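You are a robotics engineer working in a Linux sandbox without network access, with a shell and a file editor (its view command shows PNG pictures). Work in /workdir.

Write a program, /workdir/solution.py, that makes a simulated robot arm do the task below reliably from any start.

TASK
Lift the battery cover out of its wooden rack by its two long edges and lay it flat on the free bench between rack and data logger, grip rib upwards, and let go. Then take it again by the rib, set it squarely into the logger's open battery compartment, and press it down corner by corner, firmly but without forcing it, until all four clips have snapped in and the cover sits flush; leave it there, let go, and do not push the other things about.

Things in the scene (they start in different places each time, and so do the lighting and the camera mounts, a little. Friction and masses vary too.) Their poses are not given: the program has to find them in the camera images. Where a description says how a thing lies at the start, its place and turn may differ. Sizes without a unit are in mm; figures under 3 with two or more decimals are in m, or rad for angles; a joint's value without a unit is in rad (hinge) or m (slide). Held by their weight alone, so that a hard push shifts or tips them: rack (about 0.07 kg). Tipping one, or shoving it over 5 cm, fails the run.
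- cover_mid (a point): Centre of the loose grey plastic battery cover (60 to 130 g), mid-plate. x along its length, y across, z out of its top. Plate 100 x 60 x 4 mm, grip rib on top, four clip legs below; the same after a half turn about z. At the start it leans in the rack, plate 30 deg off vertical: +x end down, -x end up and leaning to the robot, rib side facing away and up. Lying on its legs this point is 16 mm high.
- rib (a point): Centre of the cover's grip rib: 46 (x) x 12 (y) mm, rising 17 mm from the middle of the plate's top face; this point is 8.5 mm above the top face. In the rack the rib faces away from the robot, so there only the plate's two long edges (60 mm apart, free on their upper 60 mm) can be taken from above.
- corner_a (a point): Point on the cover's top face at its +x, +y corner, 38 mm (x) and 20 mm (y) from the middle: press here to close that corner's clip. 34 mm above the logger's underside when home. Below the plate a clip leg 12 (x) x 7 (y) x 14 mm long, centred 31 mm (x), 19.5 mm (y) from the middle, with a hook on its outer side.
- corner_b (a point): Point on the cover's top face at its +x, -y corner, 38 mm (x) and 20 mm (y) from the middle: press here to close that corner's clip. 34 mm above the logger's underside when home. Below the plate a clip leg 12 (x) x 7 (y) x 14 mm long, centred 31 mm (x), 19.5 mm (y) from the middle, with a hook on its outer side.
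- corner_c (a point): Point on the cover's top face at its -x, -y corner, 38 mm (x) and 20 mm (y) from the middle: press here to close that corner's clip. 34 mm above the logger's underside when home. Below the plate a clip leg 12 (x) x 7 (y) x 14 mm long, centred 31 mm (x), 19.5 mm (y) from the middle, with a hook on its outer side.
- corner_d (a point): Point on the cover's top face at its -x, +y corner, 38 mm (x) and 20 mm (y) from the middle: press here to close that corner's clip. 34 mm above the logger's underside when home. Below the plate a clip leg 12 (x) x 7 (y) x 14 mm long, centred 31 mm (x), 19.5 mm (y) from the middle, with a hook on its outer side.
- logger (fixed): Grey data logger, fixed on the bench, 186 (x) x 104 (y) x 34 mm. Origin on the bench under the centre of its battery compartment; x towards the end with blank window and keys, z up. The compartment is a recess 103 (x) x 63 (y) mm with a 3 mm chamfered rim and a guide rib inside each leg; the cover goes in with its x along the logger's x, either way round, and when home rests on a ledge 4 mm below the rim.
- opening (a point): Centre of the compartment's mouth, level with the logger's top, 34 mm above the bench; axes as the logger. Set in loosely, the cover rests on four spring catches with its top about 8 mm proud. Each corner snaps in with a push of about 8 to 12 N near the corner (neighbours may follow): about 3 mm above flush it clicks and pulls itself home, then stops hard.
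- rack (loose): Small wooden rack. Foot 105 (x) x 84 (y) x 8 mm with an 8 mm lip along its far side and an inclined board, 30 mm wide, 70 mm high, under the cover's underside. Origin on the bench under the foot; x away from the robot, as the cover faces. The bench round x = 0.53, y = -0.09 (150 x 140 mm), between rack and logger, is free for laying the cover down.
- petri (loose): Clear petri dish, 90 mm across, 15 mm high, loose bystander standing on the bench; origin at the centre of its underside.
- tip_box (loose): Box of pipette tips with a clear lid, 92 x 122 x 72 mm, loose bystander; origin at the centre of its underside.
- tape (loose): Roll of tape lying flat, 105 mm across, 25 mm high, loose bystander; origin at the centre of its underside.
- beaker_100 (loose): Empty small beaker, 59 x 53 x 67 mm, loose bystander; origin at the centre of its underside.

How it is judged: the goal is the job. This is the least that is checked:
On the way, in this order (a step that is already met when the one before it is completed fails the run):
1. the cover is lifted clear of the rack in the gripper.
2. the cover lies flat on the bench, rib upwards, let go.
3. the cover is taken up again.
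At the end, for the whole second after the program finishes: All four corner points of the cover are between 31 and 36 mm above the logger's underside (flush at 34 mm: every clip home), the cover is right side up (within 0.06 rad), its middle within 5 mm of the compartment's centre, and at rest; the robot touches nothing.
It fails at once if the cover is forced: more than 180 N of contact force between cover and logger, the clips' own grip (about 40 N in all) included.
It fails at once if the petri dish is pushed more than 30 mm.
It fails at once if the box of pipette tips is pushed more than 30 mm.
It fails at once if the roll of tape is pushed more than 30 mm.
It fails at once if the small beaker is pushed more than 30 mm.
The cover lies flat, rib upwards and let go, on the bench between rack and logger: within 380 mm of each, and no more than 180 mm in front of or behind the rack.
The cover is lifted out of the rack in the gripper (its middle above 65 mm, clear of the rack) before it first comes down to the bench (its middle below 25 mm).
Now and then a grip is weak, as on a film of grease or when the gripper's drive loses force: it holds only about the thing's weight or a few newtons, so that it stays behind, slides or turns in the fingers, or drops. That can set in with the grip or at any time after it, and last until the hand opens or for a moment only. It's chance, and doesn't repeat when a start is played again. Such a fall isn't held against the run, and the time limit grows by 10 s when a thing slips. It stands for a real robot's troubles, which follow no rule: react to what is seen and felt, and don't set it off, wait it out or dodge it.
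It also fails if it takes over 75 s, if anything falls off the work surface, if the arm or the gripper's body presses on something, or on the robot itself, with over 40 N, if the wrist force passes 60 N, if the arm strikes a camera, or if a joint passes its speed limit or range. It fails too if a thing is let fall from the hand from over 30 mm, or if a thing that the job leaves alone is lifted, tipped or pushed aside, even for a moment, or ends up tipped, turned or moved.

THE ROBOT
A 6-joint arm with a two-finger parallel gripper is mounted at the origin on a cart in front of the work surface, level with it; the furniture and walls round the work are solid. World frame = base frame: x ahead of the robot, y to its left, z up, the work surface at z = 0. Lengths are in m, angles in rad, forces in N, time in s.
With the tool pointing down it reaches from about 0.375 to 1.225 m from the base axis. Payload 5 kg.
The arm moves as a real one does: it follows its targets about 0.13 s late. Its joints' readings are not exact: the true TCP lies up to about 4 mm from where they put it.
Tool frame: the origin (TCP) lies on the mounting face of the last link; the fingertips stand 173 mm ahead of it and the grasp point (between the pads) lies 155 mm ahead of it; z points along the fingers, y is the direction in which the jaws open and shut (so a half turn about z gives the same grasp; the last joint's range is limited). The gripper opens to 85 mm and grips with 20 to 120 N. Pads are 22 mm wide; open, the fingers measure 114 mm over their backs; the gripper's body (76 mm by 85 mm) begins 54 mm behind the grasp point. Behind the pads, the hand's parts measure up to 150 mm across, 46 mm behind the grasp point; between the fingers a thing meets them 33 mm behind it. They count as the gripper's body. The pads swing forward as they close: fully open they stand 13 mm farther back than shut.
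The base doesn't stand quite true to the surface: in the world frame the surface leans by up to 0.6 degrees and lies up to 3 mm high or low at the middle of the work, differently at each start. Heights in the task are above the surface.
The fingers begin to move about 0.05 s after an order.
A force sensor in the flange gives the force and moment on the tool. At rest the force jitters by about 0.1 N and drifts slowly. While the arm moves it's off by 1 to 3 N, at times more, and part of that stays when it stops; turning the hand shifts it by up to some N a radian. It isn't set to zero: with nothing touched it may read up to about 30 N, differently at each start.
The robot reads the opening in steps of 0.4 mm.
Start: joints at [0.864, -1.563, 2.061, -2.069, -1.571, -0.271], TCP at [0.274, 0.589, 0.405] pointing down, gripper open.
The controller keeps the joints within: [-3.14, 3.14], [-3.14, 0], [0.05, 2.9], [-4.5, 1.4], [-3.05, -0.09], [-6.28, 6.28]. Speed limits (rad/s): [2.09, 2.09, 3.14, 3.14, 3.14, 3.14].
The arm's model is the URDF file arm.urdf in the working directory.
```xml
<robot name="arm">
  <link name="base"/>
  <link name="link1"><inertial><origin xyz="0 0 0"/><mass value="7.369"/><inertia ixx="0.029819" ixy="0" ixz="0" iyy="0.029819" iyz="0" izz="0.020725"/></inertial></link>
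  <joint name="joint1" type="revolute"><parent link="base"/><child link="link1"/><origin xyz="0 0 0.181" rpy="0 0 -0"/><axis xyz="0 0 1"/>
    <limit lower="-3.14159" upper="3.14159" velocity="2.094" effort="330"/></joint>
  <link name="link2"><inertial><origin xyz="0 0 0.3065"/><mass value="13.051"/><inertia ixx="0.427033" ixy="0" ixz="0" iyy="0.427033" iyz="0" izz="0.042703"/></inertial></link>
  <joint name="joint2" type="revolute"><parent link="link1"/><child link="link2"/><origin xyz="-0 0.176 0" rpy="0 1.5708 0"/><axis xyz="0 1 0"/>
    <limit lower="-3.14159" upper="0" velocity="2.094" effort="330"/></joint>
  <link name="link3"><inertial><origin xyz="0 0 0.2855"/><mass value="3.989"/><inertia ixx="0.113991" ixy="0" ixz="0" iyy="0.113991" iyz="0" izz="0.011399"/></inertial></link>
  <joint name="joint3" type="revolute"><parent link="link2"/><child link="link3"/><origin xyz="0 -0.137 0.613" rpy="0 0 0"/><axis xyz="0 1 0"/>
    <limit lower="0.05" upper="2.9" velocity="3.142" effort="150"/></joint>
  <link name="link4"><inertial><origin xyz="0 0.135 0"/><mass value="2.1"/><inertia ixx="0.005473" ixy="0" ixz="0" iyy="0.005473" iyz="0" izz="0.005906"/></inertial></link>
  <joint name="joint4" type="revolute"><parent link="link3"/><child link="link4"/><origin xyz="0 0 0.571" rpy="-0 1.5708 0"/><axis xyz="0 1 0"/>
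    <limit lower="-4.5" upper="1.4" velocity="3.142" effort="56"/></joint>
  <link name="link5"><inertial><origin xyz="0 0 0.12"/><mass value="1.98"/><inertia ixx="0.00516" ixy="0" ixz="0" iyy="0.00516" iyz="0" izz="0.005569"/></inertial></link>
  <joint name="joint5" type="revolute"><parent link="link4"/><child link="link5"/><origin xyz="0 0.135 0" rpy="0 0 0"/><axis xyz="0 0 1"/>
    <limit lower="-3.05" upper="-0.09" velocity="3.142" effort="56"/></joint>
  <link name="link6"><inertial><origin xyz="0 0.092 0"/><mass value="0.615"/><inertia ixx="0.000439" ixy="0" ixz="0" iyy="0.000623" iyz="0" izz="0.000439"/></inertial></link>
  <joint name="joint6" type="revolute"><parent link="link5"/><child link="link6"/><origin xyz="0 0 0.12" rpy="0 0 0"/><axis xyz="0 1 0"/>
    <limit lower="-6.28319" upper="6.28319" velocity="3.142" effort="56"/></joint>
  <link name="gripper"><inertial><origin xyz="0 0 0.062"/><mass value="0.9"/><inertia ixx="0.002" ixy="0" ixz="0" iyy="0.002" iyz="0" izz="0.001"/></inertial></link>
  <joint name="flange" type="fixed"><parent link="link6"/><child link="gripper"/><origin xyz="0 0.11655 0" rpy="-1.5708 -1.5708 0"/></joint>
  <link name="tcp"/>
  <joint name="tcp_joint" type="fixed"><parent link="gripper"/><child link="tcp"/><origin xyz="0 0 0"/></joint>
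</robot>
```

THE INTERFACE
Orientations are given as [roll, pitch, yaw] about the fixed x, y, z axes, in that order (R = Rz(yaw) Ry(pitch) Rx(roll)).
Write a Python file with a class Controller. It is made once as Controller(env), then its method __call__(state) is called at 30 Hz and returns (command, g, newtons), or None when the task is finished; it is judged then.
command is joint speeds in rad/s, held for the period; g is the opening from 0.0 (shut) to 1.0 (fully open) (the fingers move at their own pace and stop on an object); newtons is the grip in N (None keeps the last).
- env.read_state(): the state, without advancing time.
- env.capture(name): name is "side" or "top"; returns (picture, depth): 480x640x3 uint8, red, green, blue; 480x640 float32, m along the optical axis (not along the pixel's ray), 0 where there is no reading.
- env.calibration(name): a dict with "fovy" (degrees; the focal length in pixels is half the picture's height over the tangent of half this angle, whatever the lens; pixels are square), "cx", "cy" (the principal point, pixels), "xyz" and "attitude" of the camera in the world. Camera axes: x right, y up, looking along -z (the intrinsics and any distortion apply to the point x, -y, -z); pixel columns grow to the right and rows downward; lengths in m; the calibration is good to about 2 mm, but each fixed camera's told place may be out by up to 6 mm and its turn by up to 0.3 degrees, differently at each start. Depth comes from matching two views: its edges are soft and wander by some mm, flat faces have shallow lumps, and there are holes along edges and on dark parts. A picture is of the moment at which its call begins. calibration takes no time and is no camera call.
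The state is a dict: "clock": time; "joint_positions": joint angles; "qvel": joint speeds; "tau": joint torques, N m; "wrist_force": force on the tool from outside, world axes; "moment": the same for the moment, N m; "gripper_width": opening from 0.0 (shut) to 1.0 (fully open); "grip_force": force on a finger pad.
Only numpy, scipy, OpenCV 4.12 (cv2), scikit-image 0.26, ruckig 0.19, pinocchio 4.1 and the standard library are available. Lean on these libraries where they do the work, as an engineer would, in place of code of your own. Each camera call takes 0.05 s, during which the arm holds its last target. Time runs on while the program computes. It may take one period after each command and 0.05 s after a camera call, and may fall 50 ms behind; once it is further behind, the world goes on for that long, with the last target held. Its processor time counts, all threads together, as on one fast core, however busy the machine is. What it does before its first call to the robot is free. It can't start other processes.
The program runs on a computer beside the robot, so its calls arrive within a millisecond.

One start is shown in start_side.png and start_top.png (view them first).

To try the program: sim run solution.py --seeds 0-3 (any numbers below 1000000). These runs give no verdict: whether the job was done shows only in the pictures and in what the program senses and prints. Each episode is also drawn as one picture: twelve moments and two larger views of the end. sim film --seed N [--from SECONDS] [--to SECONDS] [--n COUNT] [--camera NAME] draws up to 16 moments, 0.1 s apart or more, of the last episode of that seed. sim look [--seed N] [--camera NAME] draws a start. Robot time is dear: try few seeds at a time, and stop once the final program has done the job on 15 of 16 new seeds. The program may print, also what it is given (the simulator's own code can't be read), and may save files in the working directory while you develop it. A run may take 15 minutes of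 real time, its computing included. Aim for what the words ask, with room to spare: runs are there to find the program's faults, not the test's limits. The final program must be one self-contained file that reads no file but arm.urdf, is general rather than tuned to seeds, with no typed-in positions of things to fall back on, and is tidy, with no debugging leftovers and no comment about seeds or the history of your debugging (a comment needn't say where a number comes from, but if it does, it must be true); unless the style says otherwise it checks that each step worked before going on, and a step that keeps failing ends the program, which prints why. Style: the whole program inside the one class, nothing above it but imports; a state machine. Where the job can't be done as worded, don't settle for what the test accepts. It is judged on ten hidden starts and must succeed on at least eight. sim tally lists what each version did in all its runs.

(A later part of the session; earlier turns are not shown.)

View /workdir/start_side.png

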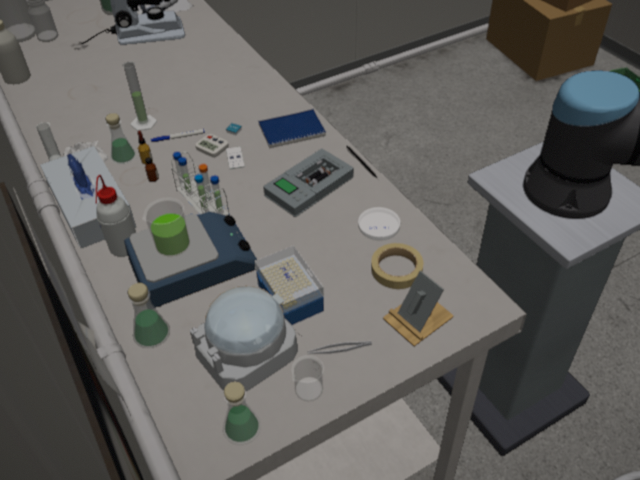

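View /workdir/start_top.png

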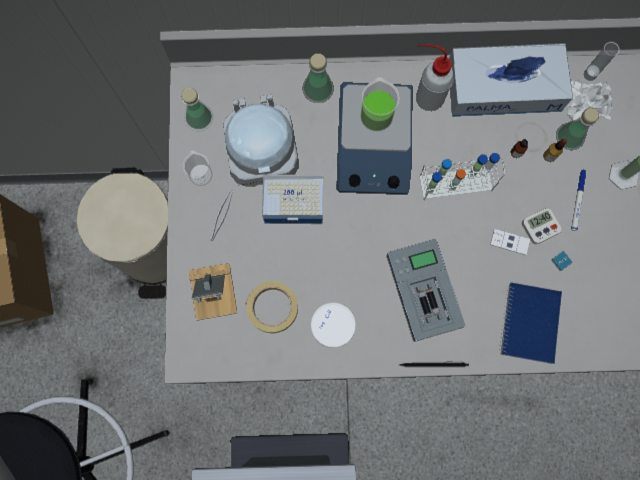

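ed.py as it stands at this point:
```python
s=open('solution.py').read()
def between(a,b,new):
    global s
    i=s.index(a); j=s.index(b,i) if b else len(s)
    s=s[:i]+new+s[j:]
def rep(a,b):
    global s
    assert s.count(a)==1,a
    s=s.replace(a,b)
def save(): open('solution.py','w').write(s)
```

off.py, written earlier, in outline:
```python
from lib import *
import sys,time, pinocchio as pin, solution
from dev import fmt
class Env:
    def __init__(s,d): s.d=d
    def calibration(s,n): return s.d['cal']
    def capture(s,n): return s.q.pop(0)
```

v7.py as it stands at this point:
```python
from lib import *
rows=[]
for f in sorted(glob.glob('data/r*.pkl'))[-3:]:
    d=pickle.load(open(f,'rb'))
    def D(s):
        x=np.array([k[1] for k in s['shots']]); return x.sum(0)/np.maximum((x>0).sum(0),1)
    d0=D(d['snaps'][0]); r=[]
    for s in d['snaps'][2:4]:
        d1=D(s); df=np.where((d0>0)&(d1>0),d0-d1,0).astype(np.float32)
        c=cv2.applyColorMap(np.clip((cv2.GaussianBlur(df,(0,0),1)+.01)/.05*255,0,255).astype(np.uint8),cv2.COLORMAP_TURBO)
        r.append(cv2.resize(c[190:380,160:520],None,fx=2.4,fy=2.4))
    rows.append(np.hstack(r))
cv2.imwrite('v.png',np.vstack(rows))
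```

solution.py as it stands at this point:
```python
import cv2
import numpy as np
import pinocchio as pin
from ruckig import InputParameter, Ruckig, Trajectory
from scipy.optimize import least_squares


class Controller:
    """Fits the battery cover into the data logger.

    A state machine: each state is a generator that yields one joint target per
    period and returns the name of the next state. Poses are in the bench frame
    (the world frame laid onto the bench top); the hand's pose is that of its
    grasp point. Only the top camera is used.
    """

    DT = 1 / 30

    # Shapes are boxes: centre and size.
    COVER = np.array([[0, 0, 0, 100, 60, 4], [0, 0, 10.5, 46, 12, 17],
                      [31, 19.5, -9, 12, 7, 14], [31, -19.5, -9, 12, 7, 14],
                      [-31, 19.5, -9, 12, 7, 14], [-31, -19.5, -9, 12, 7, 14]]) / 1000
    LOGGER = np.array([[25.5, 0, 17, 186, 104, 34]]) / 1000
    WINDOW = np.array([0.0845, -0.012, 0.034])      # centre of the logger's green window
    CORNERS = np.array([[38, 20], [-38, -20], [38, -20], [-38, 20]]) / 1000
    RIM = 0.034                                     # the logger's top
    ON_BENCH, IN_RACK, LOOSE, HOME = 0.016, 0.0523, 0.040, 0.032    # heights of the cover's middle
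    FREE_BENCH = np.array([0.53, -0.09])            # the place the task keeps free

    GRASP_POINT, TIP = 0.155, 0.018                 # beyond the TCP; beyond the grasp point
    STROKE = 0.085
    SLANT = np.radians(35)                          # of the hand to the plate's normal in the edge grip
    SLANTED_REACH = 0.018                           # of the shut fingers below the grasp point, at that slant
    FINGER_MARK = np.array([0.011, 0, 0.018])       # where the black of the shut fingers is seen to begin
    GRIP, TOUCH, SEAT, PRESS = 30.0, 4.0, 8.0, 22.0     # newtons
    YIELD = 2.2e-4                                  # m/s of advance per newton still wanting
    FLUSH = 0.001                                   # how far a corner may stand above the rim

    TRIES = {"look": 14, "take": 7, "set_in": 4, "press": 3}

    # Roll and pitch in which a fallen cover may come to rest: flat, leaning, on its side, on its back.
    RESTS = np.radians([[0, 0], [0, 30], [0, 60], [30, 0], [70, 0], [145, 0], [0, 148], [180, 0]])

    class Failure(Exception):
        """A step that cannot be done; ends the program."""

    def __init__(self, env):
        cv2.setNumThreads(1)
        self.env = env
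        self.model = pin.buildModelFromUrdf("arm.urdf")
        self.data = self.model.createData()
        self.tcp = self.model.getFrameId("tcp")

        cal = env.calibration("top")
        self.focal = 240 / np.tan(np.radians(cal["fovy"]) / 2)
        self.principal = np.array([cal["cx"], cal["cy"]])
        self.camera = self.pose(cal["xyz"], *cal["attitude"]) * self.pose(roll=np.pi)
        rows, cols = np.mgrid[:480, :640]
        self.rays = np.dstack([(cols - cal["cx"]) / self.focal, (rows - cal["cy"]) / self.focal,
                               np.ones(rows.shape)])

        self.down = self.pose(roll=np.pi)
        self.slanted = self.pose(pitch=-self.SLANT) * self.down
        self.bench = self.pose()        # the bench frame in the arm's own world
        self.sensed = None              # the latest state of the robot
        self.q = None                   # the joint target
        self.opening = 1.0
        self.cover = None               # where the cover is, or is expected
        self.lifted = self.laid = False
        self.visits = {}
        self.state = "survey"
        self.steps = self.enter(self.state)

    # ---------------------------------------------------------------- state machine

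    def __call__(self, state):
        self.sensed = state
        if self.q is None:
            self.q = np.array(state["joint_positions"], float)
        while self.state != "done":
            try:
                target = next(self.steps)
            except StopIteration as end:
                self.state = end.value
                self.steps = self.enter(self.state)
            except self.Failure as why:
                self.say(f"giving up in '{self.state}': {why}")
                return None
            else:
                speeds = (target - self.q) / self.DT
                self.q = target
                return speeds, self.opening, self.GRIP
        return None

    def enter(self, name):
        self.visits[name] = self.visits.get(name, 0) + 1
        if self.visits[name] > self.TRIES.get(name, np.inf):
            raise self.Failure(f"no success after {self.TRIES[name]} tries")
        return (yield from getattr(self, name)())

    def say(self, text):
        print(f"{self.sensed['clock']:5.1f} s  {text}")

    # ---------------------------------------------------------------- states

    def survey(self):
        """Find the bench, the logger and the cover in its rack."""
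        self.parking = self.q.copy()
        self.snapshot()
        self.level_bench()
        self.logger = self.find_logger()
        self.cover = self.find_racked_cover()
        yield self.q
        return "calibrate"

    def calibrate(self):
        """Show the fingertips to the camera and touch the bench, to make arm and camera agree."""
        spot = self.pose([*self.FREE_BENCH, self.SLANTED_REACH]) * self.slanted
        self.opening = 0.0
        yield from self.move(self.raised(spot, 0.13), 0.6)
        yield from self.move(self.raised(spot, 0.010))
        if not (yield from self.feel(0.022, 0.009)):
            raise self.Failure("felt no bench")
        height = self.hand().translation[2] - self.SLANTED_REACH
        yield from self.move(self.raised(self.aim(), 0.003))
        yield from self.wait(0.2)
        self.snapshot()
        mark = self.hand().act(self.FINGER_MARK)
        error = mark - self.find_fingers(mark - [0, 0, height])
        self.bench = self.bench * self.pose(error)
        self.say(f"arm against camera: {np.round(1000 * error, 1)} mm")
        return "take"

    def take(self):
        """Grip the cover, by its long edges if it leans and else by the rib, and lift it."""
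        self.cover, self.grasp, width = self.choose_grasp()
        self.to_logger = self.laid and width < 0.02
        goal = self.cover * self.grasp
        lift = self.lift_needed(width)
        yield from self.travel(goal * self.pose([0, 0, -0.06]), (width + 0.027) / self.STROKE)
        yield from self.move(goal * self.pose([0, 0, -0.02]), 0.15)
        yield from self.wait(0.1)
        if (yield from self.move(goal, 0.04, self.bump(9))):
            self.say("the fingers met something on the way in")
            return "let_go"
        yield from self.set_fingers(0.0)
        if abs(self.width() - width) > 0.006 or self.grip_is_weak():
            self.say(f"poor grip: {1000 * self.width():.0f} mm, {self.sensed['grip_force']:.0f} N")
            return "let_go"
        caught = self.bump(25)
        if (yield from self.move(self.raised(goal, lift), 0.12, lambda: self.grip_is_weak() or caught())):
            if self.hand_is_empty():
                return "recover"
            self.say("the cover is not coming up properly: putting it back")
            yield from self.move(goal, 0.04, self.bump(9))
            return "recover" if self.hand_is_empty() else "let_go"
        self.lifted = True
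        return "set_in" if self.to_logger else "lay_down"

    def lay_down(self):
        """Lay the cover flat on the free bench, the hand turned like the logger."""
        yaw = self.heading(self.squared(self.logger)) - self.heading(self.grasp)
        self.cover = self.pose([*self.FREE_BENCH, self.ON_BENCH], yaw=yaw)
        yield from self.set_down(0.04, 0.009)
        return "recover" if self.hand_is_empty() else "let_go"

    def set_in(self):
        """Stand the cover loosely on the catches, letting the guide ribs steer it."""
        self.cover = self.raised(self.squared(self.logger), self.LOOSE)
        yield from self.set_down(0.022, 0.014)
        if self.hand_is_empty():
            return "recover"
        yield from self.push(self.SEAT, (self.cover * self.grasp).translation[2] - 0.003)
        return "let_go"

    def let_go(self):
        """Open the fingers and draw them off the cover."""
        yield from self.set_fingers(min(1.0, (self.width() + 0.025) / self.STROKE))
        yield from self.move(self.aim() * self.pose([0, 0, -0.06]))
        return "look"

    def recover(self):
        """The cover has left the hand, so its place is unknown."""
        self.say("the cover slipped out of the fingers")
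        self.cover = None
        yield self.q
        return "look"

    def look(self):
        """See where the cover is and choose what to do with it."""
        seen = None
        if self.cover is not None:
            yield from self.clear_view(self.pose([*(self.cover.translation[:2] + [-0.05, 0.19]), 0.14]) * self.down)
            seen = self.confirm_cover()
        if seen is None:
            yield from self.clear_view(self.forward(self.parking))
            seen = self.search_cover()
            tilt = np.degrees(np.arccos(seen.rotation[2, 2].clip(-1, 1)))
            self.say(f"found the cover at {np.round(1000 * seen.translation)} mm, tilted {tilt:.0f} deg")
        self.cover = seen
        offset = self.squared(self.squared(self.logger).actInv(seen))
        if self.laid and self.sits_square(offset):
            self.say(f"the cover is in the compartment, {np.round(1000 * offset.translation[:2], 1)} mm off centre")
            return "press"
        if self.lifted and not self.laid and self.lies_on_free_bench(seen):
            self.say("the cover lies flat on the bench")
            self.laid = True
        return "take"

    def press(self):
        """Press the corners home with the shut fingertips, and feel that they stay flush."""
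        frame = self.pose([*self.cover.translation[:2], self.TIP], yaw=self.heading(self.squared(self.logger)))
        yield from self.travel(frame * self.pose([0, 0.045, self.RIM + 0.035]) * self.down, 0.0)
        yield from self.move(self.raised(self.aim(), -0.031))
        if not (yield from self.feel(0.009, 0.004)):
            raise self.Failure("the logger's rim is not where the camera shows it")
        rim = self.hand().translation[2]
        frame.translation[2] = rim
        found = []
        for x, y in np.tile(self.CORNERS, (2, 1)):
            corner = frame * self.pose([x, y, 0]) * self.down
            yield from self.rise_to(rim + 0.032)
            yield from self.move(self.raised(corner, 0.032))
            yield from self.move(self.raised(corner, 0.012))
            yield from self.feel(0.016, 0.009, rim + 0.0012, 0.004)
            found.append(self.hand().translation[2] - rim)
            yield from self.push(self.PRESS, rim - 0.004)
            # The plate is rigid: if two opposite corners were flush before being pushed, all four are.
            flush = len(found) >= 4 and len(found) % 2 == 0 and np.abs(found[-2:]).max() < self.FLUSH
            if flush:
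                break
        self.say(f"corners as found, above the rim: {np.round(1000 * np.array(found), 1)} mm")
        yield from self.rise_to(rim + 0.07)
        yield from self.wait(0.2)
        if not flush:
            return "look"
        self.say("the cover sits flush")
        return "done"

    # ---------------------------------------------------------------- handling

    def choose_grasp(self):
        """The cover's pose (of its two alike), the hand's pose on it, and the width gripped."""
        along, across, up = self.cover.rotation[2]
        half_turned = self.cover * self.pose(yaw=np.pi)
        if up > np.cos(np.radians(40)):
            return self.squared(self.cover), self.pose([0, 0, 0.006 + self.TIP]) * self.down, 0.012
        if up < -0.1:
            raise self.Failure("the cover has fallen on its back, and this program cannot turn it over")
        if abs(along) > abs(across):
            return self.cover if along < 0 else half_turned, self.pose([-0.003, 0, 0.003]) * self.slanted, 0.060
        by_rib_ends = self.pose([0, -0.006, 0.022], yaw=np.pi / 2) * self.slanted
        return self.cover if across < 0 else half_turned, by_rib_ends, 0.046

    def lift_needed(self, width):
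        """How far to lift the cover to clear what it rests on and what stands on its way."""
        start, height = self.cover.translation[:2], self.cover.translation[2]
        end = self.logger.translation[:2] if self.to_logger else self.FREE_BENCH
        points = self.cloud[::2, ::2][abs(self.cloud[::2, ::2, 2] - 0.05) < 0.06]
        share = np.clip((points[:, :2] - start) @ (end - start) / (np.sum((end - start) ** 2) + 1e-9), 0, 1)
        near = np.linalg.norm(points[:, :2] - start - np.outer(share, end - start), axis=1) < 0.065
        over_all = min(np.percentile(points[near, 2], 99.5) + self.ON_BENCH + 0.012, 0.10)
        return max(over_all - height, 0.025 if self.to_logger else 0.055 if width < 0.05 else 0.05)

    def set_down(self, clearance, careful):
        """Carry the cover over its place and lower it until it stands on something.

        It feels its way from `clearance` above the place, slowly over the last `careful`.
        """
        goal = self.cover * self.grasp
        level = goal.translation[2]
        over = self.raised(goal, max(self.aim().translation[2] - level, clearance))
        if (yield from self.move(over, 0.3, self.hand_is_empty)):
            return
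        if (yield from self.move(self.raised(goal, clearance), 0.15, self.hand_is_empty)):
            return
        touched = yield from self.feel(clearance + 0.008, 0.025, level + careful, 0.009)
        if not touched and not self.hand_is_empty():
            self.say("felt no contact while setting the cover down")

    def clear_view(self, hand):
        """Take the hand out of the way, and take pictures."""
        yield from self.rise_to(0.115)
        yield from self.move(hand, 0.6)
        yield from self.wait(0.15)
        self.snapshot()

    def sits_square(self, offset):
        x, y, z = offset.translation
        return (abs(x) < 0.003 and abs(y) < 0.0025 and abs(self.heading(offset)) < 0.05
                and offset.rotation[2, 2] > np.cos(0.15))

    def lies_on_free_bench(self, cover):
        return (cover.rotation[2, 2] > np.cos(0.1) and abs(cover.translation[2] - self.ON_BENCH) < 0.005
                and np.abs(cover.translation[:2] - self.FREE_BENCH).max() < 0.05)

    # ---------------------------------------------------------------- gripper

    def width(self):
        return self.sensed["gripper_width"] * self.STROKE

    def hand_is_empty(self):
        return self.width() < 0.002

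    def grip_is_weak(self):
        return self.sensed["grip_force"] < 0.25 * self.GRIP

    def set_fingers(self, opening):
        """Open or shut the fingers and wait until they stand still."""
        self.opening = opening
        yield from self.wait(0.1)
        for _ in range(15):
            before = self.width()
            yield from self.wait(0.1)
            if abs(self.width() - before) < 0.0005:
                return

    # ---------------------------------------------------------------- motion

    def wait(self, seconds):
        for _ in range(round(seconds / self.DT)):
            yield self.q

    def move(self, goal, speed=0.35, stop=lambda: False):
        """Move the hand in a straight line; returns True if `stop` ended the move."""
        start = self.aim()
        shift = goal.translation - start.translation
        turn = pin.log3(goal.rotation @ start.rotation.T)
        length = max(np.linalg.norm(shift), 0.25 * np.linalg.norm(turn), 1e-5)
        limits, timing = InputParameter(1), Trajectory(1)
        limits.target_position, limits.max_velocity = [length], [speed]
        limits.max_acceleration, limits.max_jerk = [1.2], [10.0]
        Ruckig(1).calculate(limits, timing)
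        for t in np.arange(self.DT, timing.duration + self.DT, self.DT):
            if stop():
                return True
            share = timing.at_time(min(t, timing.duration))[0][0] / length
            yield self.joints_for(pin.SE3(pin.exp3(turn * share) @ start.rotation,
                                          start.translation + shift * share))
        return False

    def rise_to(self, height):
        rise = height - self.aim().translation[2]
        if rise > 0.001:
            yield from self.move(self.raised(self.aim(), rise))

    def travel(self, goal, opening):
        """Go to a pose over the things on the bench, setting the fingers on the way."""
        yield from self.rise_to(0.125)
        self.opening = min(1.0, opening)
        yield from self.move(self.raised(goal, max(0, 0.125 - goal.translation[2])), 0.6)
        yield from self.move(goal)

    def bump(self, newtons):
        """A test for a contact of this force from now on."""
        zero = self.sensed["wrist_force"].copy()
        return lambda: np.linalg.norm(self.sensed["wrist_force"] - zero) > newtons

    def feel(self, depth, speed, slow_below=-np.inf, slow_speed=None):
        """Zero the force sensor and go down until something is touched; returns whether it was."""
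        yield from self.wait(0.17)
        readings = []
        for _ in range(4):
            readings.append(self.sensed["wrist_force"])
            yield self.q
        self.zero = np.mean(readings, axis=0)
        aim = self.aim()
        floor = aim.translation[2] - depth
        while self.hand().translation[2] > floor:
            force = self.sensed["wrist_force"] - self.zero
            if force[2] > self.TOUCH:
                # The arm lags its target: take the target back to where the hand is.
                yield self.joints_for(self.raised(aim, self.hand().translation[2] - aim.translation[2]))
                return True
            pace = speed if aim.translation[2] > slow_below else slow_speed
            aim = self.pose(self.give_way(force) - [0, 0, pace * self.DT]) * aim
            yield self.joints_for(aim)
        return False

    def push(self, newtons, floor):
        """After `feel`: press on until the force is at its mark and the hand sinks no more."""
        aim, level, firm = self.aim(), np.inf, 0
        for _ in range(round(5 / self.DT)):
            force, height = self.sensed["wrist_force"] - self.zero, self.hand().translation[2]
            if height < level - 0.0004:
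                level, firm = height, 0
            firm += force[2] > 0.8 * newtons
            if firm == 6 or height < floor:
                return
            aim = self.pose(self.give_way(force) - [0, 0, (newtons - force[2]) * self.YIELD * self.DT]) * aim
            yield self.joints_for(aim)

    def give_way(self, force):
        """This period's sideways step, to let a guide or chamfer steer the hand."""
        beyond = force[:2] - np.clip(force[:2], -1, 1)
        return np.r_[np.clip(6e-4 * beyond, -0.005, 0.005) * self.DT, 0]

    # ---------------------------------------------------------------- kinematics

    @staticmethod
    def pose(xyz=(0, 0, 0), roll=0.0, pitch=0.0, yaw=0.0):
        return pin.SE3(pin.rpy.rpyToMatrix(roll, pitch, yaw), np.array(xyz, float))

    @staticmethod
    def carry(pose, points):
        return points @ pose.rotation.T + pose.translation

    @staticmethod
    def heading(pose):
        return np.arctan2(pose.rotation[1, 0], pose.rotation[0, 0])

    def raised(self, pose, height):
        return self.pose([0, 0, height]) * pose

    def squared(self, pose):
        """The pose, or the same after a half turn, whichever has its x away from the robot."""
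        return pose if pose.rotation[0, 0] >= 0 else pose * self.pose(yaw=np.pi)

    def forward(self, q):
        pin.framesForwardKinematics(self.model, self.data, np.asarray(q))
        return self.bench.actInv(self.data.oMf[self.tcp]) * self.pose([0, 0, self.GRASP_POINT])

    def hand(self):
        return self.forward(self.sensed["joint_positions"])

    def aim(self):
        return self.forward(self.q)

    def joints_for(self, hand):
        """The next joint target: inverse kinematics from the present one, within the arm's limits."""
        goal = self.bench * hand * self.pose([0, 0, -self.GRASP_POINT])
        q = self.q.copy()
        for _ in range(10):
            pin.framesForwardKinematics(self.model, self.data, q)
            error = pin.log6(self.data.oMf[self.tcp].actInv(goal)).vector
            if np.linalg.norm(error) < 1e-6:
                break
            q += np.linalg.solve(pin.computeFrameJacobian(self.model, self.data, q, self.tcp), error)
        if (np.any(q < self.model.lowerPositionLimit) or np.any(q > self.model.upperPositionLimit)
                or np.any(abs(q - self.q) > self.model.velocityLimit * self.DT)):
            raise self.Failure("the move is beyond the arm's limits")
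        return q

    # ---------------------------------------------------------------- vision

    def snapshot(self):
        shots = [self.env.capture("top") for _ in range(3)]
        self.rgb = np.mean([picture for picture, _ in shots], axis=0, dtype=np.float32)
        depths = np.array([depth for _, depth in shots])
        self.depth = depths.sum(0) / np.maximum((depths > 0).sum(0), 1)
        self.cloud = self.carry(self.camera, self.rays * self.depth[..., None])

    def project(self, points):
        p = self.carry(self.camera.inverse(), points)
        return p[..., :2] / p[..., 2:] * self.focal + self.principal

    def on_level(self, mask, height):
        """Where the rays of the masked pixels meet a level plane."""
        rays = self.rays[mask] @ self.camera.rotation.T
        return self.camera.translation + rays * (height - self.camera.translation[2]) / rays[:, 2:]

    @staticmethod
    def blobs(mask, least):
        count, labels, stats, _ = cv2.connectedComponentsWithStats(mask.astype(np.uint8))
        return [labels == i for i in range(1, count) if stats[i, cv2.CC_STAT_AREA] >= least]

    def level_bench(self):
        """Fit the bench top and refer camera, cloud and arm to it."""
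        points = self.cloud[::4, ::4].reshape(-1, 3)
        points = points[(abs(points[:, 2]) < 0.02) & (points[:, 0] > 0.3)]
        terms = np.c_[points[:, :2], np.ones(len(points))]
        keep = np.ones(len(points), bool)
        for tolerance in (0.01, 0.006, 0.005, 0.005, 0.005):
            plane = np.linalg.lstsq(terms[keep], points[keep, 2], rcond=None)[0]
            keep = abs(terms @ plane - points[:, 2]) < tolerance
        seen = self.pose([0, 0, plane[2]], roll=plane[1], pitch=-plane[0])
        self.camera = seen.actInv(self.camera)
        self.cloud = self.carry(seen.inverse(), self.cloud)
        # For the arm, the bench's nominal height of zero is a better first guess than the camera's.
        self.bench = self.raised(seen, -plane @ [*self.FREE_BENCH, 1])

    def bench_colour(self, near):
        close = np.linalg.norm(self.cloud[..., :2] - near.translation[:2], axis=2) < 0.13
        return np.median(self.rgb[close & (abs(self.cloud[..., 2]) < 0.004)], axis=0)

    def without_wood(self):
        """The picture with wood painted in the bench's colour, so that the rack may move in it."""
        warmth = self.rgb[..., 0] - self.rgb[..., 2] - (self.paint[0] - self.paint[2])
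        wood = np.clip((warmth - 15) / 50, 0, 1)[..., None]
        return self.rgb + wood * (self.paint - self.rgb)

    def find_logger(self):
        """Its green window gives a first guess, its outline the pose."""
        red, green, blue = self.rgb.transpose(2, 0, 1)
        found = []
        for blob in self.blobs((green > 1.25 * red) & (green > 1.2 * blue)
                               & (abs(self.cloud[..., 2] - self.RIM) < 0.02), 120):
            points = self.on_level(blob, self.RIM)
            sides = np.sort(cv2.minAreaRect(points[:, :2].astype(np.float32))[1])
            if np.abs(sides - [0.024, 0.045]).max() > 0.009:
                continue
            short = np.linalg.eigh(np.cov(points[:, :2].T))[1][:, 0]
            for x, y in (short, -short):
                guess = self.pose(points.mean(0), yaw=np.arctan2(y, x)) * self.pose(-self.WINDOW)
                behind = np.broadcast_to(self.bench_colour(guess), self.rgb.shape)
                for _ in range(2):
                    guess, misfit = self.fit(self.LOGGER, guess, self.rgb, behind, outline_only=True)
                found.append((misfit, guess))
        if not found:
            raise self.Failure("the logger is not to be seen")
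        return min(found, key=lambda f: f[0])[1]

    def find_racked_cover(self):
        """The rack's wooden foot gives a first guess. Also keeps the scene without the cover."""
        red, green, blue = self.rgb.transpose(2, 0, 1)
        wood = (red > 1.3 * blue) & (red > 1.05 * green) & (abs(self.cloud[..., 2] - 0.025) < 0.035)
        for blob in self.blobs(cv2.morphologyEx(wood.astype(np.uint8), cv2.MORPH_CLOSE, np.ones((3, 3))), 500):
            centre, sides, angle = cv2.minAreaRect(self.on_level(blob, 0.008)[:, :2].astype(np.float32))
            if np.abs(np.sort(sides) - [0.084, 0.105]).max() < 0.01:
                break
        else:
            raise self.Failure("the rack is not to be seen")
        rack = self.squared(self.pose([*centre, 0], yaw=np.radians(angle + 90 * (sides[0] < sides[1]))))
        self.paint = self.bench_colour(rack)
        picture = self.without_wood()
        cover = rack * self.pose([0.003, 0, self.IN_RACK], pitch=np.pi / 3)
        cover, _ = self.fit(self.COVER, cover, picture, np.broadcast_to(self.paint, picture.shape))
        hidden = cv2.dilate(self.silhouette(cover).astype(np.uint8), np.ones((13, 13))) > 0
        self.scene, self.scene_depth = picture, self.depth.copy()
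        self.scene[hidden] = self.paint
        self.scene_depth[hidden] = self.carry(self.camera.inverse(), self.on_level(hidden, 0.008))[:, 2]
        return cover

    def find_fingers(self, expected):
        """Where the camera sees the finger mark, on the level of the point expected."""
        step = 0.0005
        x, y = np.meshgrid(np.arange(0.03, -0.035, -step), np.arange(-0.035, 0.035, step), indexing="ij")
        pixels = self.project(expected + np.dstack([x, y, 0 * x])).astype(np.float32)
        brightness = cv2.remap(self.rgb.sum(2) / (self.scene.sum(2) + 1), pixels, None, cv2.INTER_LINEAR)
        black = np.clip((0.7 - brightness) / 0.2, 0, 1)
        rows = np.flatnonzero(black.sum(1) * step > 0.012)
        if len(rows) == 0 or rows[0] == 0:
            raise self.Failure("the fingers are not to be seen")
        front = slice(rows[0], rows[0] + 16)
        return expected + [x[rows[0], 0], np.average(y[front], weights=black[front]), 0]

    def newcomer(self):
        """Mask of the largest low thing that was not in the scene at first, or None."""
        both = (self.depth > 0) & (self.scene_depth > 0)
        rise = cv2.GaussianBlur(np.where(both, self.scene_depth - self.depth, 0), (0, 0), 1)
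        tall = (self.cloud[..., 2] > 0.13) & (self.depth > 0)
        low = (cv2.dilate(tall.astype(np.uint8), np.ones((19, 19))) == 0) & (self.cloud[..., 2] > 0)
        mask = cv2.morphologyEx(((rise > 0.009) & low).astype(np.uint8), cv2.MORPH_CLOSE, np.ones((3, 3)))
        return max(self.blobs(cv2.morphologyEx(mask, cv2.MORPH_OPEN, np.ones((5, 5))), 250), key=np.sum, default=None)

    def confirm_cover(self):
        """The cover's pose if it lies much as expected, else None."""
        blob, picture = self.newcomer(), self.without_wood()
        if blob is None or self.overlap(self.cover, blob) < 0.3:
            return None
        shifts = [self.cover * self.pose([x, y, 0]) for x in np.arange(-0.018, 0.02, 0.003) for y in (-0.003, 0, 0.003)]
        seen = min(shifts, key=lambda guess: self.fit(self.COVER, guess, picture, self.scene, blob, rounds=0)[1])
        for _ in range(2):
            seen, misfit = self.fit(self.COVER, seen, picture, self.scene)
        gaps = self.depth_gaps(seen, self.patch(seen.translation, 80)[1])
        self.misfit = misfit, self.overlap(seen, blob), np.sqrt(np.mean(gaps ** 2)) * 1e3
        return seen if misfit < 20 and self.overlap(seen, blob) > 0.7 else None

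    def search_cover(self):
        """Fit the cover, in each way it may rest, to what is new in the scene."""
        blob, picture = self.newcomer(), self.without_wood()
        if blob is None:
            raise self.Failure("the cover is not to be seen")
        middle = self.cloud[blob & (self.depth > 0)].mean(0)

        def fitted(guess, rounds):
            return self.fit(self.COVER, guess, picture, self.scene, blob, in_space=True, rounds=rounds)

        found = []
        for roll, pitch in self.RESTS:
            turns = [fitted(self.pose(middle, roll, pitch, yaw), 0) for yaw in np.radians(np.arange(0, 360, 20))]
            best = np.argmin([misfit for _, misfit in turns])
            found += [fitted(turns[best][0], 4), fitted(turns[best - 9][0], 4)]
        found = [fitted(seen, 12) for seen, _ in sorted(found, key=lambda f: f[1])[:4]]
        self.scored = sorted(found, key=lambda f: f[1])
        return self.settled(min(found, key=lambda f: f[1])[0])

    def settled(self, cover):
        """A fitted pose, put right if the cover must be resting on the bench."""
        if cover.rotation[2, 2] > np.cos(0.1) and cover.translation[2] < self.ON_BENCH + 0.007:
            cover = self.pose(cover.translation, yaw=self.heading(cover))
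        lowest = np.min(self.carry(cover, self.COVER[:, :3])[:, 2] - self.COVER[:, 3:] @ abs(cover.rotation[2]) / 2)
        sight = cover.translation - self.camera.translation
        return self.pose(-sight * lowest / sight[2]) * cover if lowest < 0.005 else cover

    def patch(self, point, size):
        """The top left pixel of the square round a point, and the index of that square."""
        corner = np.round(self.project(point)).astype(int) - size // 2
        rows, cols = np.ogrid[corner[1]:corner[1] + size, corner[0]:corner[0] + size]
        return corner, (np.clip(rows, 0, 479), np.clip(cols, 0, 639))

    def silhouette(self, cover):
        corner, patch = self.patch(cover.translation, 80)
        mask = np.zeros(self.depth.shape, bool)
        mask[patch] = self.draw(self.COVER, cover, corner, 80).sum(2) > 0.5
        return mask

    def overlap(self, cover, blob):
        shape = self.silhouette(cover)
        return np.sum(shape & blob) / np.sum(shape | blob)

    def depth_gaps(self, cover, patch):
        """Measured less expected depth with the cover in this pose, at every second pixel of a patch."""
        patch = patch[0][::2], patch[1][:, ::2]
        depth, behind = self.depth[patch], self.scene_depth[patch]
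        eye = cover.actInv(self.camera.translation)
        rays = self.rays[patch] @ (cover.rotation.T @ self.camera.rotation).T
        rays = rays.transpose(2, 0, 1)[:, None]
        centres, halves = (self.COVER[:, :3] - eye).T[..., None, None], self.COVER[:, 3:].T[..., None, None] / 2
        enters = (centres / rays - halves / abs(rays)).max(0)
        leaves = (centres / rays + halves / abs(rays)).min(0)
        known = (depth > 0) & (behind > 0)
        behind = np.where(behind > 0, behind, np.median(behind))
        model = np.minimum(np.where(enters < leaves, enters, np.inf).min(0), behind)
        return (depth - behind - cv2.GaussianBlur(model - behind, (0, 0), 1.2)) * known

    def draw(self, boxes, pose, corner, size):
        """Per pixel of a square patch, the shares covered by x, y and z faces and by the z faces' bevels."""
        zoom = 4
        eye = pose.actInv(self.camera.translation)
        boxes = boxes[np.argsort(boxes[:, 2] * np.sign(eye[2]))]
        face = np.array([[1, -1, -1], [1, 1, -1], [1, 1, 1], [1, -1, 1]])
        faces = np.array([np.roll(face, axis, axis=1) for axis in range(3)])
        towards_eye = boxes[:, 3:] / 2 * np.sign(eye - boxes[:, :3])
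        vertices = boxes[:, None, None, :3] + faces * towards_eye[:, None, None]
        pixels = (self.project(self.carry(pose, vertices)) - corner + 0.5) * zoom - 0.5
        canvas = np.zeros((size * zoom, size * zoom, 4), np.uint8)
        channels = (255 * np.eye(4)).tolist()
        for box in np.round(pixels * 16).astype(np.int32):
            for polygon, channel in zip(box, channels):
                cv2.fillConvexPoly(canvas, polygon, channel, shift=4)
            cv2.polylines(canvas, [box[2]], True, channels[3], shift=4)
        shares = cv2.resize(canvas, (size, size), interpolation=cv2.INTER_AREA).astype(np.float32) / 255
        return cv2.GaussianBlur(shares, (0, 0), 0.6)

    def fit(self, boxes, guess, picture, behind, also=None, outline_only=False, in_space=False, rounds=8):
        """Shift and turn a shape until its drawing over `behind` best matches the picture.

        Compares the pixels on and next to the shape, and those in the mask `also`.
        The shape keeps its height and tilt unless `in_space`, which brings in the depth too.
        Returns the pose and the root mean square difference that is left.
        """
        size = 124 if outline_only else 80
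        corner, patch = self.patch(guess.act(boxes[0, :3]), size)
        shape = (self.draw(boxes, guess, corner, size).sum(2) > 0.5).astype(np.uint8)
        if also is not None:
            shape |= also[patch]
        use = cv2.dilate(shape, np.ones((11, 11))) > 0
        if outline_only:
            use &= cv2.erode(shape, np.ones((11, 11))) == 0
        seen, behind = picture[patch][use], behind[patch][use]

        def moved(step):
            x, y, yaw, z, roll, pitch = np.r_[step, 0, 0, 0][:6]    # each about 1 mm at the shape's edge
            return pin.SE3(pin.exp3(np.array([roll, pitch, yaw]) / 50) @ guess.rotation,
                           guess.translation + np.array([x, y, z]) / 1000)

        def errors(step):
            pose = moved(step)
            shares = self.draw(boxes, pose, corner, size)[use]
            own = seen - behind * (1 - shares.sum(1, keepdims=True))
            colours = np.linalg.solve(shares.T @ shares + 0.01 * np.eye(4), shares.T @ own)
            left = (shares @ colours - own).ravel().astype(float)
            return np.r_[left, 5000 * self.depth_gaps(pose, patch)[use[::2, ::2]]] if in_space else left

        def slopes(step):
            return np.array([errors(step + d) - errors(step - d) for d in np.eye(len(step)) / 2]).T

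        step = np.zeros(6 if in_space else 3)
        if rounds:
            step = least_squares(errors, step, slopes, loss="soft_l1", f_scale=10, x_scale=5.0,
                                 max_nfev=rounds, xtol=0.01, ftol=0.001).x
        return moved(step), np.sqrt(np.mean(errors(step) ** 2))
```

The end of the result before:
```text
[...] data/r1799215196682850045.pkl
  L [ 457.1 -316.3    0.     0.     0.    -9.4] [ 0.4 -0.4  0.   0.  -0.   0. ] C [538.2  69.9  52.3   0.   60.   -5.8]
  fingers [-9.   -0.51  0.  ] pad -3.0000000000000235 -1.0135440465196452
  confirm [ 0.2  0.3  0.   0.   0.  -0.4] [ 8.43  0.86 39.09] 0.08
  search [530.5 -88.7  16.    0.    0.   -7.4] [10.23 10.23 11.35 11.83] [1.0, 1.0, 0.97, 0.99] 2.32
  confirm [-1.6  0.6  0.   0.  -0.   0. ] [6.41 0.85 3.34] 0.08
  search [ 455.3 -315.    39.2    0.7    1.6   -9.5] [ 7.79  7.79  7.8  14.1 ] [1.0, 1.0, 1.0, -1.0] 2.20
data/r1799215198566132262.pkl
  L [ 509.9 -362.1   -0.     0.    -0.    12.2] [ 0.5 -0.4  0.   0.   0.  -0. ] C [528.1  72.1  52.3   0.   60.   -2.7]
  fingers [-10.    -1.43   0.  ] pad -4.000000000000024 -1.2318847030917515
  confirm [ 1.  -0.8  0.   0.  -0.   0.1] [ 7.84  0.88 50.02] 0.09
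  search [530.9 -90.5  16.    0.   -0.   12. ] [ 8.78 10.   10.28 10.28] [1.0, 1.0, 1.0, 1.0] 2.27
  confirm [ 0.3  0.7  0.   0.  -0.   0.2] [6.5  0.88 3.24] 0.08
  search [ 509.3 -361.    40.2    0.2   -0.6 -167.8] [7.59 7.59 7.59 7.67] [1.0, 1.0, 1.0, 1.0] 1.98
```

```bash
cd /workdir; cat > edit3.py <<'E'
from ed import *
rep("np.array([0.011, 0, 0.018])       #","np.array([0.011, 0, 0.005])       #")
rep("        return (depth - behind - cv2.GaussianBlur(model - behind, (0, 0), 1.2)) * known","        return np.clip(depth - behind - cv2.GaussianBlur(model - behind, (0, 0), 1.2), -0.02, 0.02) * known")
save()
E
python3 edit3.py
cat > v8.py <<'E'
from off import *
acc=[]
X,Y=np.meshgrid(np.arange(130,-80,-.2),np.arange(65,-65,-.2),indexing='ij')
for f in sorted(glob.glob('data/r*.pkl')):
    c,s,d=next(replay(f))
    uv=c.project(c.carry(c.logger,np.dstack([X,Y,X*0+33])/1e3)).astype(np.float32)
    acc.append(cv2.remap(c.rgb,uv,None,cv2.INTER_CUBIC))
for d in load():
    class E:
        i=0
        def calibration(s,n): return d['top_cal']
        def capture(s,n): s.i+=1; return d['top'][s.i%4]
    c=solution.Controller(E()); c.snapshot(); c.level_bench(); L=c.find_logger()
    uv=c.project(c.carry(L,np.dstack([X,Y,X*0+33])/1e3)).astype(np.float32)
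    acc.append(cv2.remap(c.rgb,uv,None,cv2.INTER_CUBIC))
A=np.mean(acc,0); cv2.imwrite('v.png',A[...,::-1])
g=A.mean(2)
py=g[(abs(X[:,0])<45)].mean(0); px=g[:,abs(Y[0])<22].mean(1)
for p,ax in((py,Y[0]),(px,X[:,0])):
    print([(round(ax[i],1).item(),round(p[i]).__int__()) for i in range(3,len(p)-3) if p[i]==p[i-3:i+4].min()])
    dp=abs(np.gradient(p)); print('edges',[(round(ax[i],1).item()) for i in range(3,len(p)-3) if dp[i]==dp[i-3:i+4].max() and dp[i]>1.5])
E
python3 v8.py
```

View /workdir/v.png

```text
[(54.4, 64), (46.4, 124), (41.4, 123), (34.4, 102), (28.6, 123), (24.2, 121), (17.4, 68), (8.4, 81), (-0.0, 79), (-6.6, 74), (-16.4, 122), (-23.8, 88), (-31.6, 107), (-47.6, 121)]
edges [56.6, 52.8, 36.0, 32.8, 20.0, 5.8, 2.6, -11.6, -25.6, -51.0]
[(125.2, 169), (114.8, 122), (109.4, 124), (95.8, 68), (90.0, 94), (87.2, 94), (85.0, 94), (82.6, 94), (69.6, 66), (60.4, 125), (51.4, 105), (41.0, 65), (21.4, 101), (6.4, 61), (-2.0, 62), (-8.4, 62), (-14.8, 62), (-32.6, 105), (-40.6, 108), (-55.6, 108), (-62.4, 124), (-69.2, 91)]
edges [117.4, 97.8, 94.6, 71.2, 67.4, 43.0, 39.2, 19.4, 10.6, -18.8, -67.8, -71.2]
[ WARN:0@3.320] global loadsave.cpp:1063 imwrite_ Unsupported depth image for selected encoder is fallbacked to CV_8U.
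```

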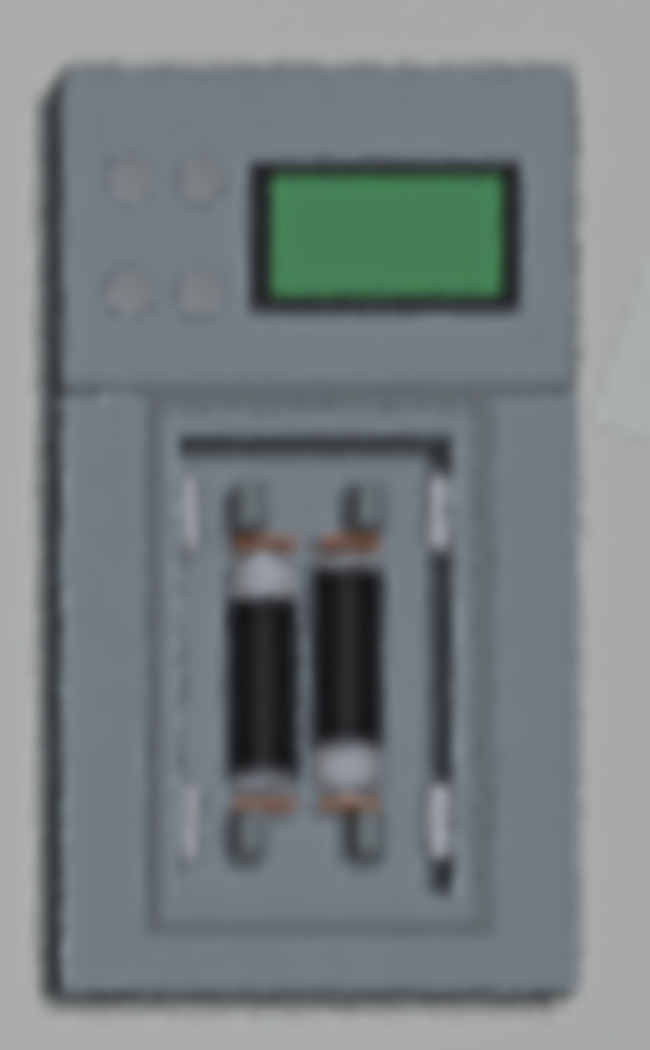

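```bash
cd /workdir; sed -i 's/\[\[25.5, 0, 17, 186, 104, 34\]\]/[[27, 0, 17, 186, 104, 34]]/; s/\[0.0845, -0.012, 0.034\]/[0.085, -0.013, 0.034]/' solution.py
cat > v9.py <<'E'
from off import *
cs=[next(replay(f))[0] for f in sorted(glob.glob('data/r*.pkl'))]
for d in load():
    class E:
        i=0
        def calibration(s,n): return d['top_cal']
        def capture(s,n): s.i+=1; return d['top'][s.i%4]
    c=solution.Controller(E()); c.snapshot(); c.level_bench(); cs.append(c)
X,Y=np.meshgrid(np.arange(130,-80,-.2),np.arange(65,-65,-.2),indexing='ij')
for th in (34,28,24):
  out=[]
  for c in cs:
    c.LOGGER=np.array([[27,0,34-th/2,186,104,th]])/1e3
    L=c.find_logger()
    def R(z): return cv2.remap(c.rgb,c.project(c.carry(L,np.dstack([X,Y,X*0+z])/1e3)).astype(np.float32),None,cv2.INTER_CUBIC)
    A=R(34); gr=np.clip(A[...,1]-A[...,0]-25,0,20)*(X>60)
    g=A.mean(2); py=np.gradient(g[(abs(X[:,0]-20)<80)].mean(0)); px=np.gradient(g[:,abs(Y[0])<45].mean(1))
    e=lambda p,ax,a,b: ax[np.argmax(p*((ax>a)&(ax<b)))].item()
    out.append([(gr*X).sum()/gr.sum(),(gr*Y).sum()/gr.sum(),e(py,Y[0],48,56),e(py,Y[0],-56,-48),e(-px,X[:,0],115,125),e(-px,X[:,0],-70,-62)])
  print(th,np.mean(out,0),np.std(out,0))
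E
python3 v9.py
```

```text
34 [ 84.27 -12.    52.96 -50.73 118.69 -66.36] [0.26 0.22 0.21 0.42 0.5  0.59]
28 [ 84.66 -12.53  52.44 -51.24 119.07 -65.98] [0.32 0.22 0.08 0.4  0.49 0.42]
24 [ 84.99 -12.92  52.04 -51.62 119.38 -65.62] [0.38 0.27 0.13 0.46 0.47 0.4 ]
```

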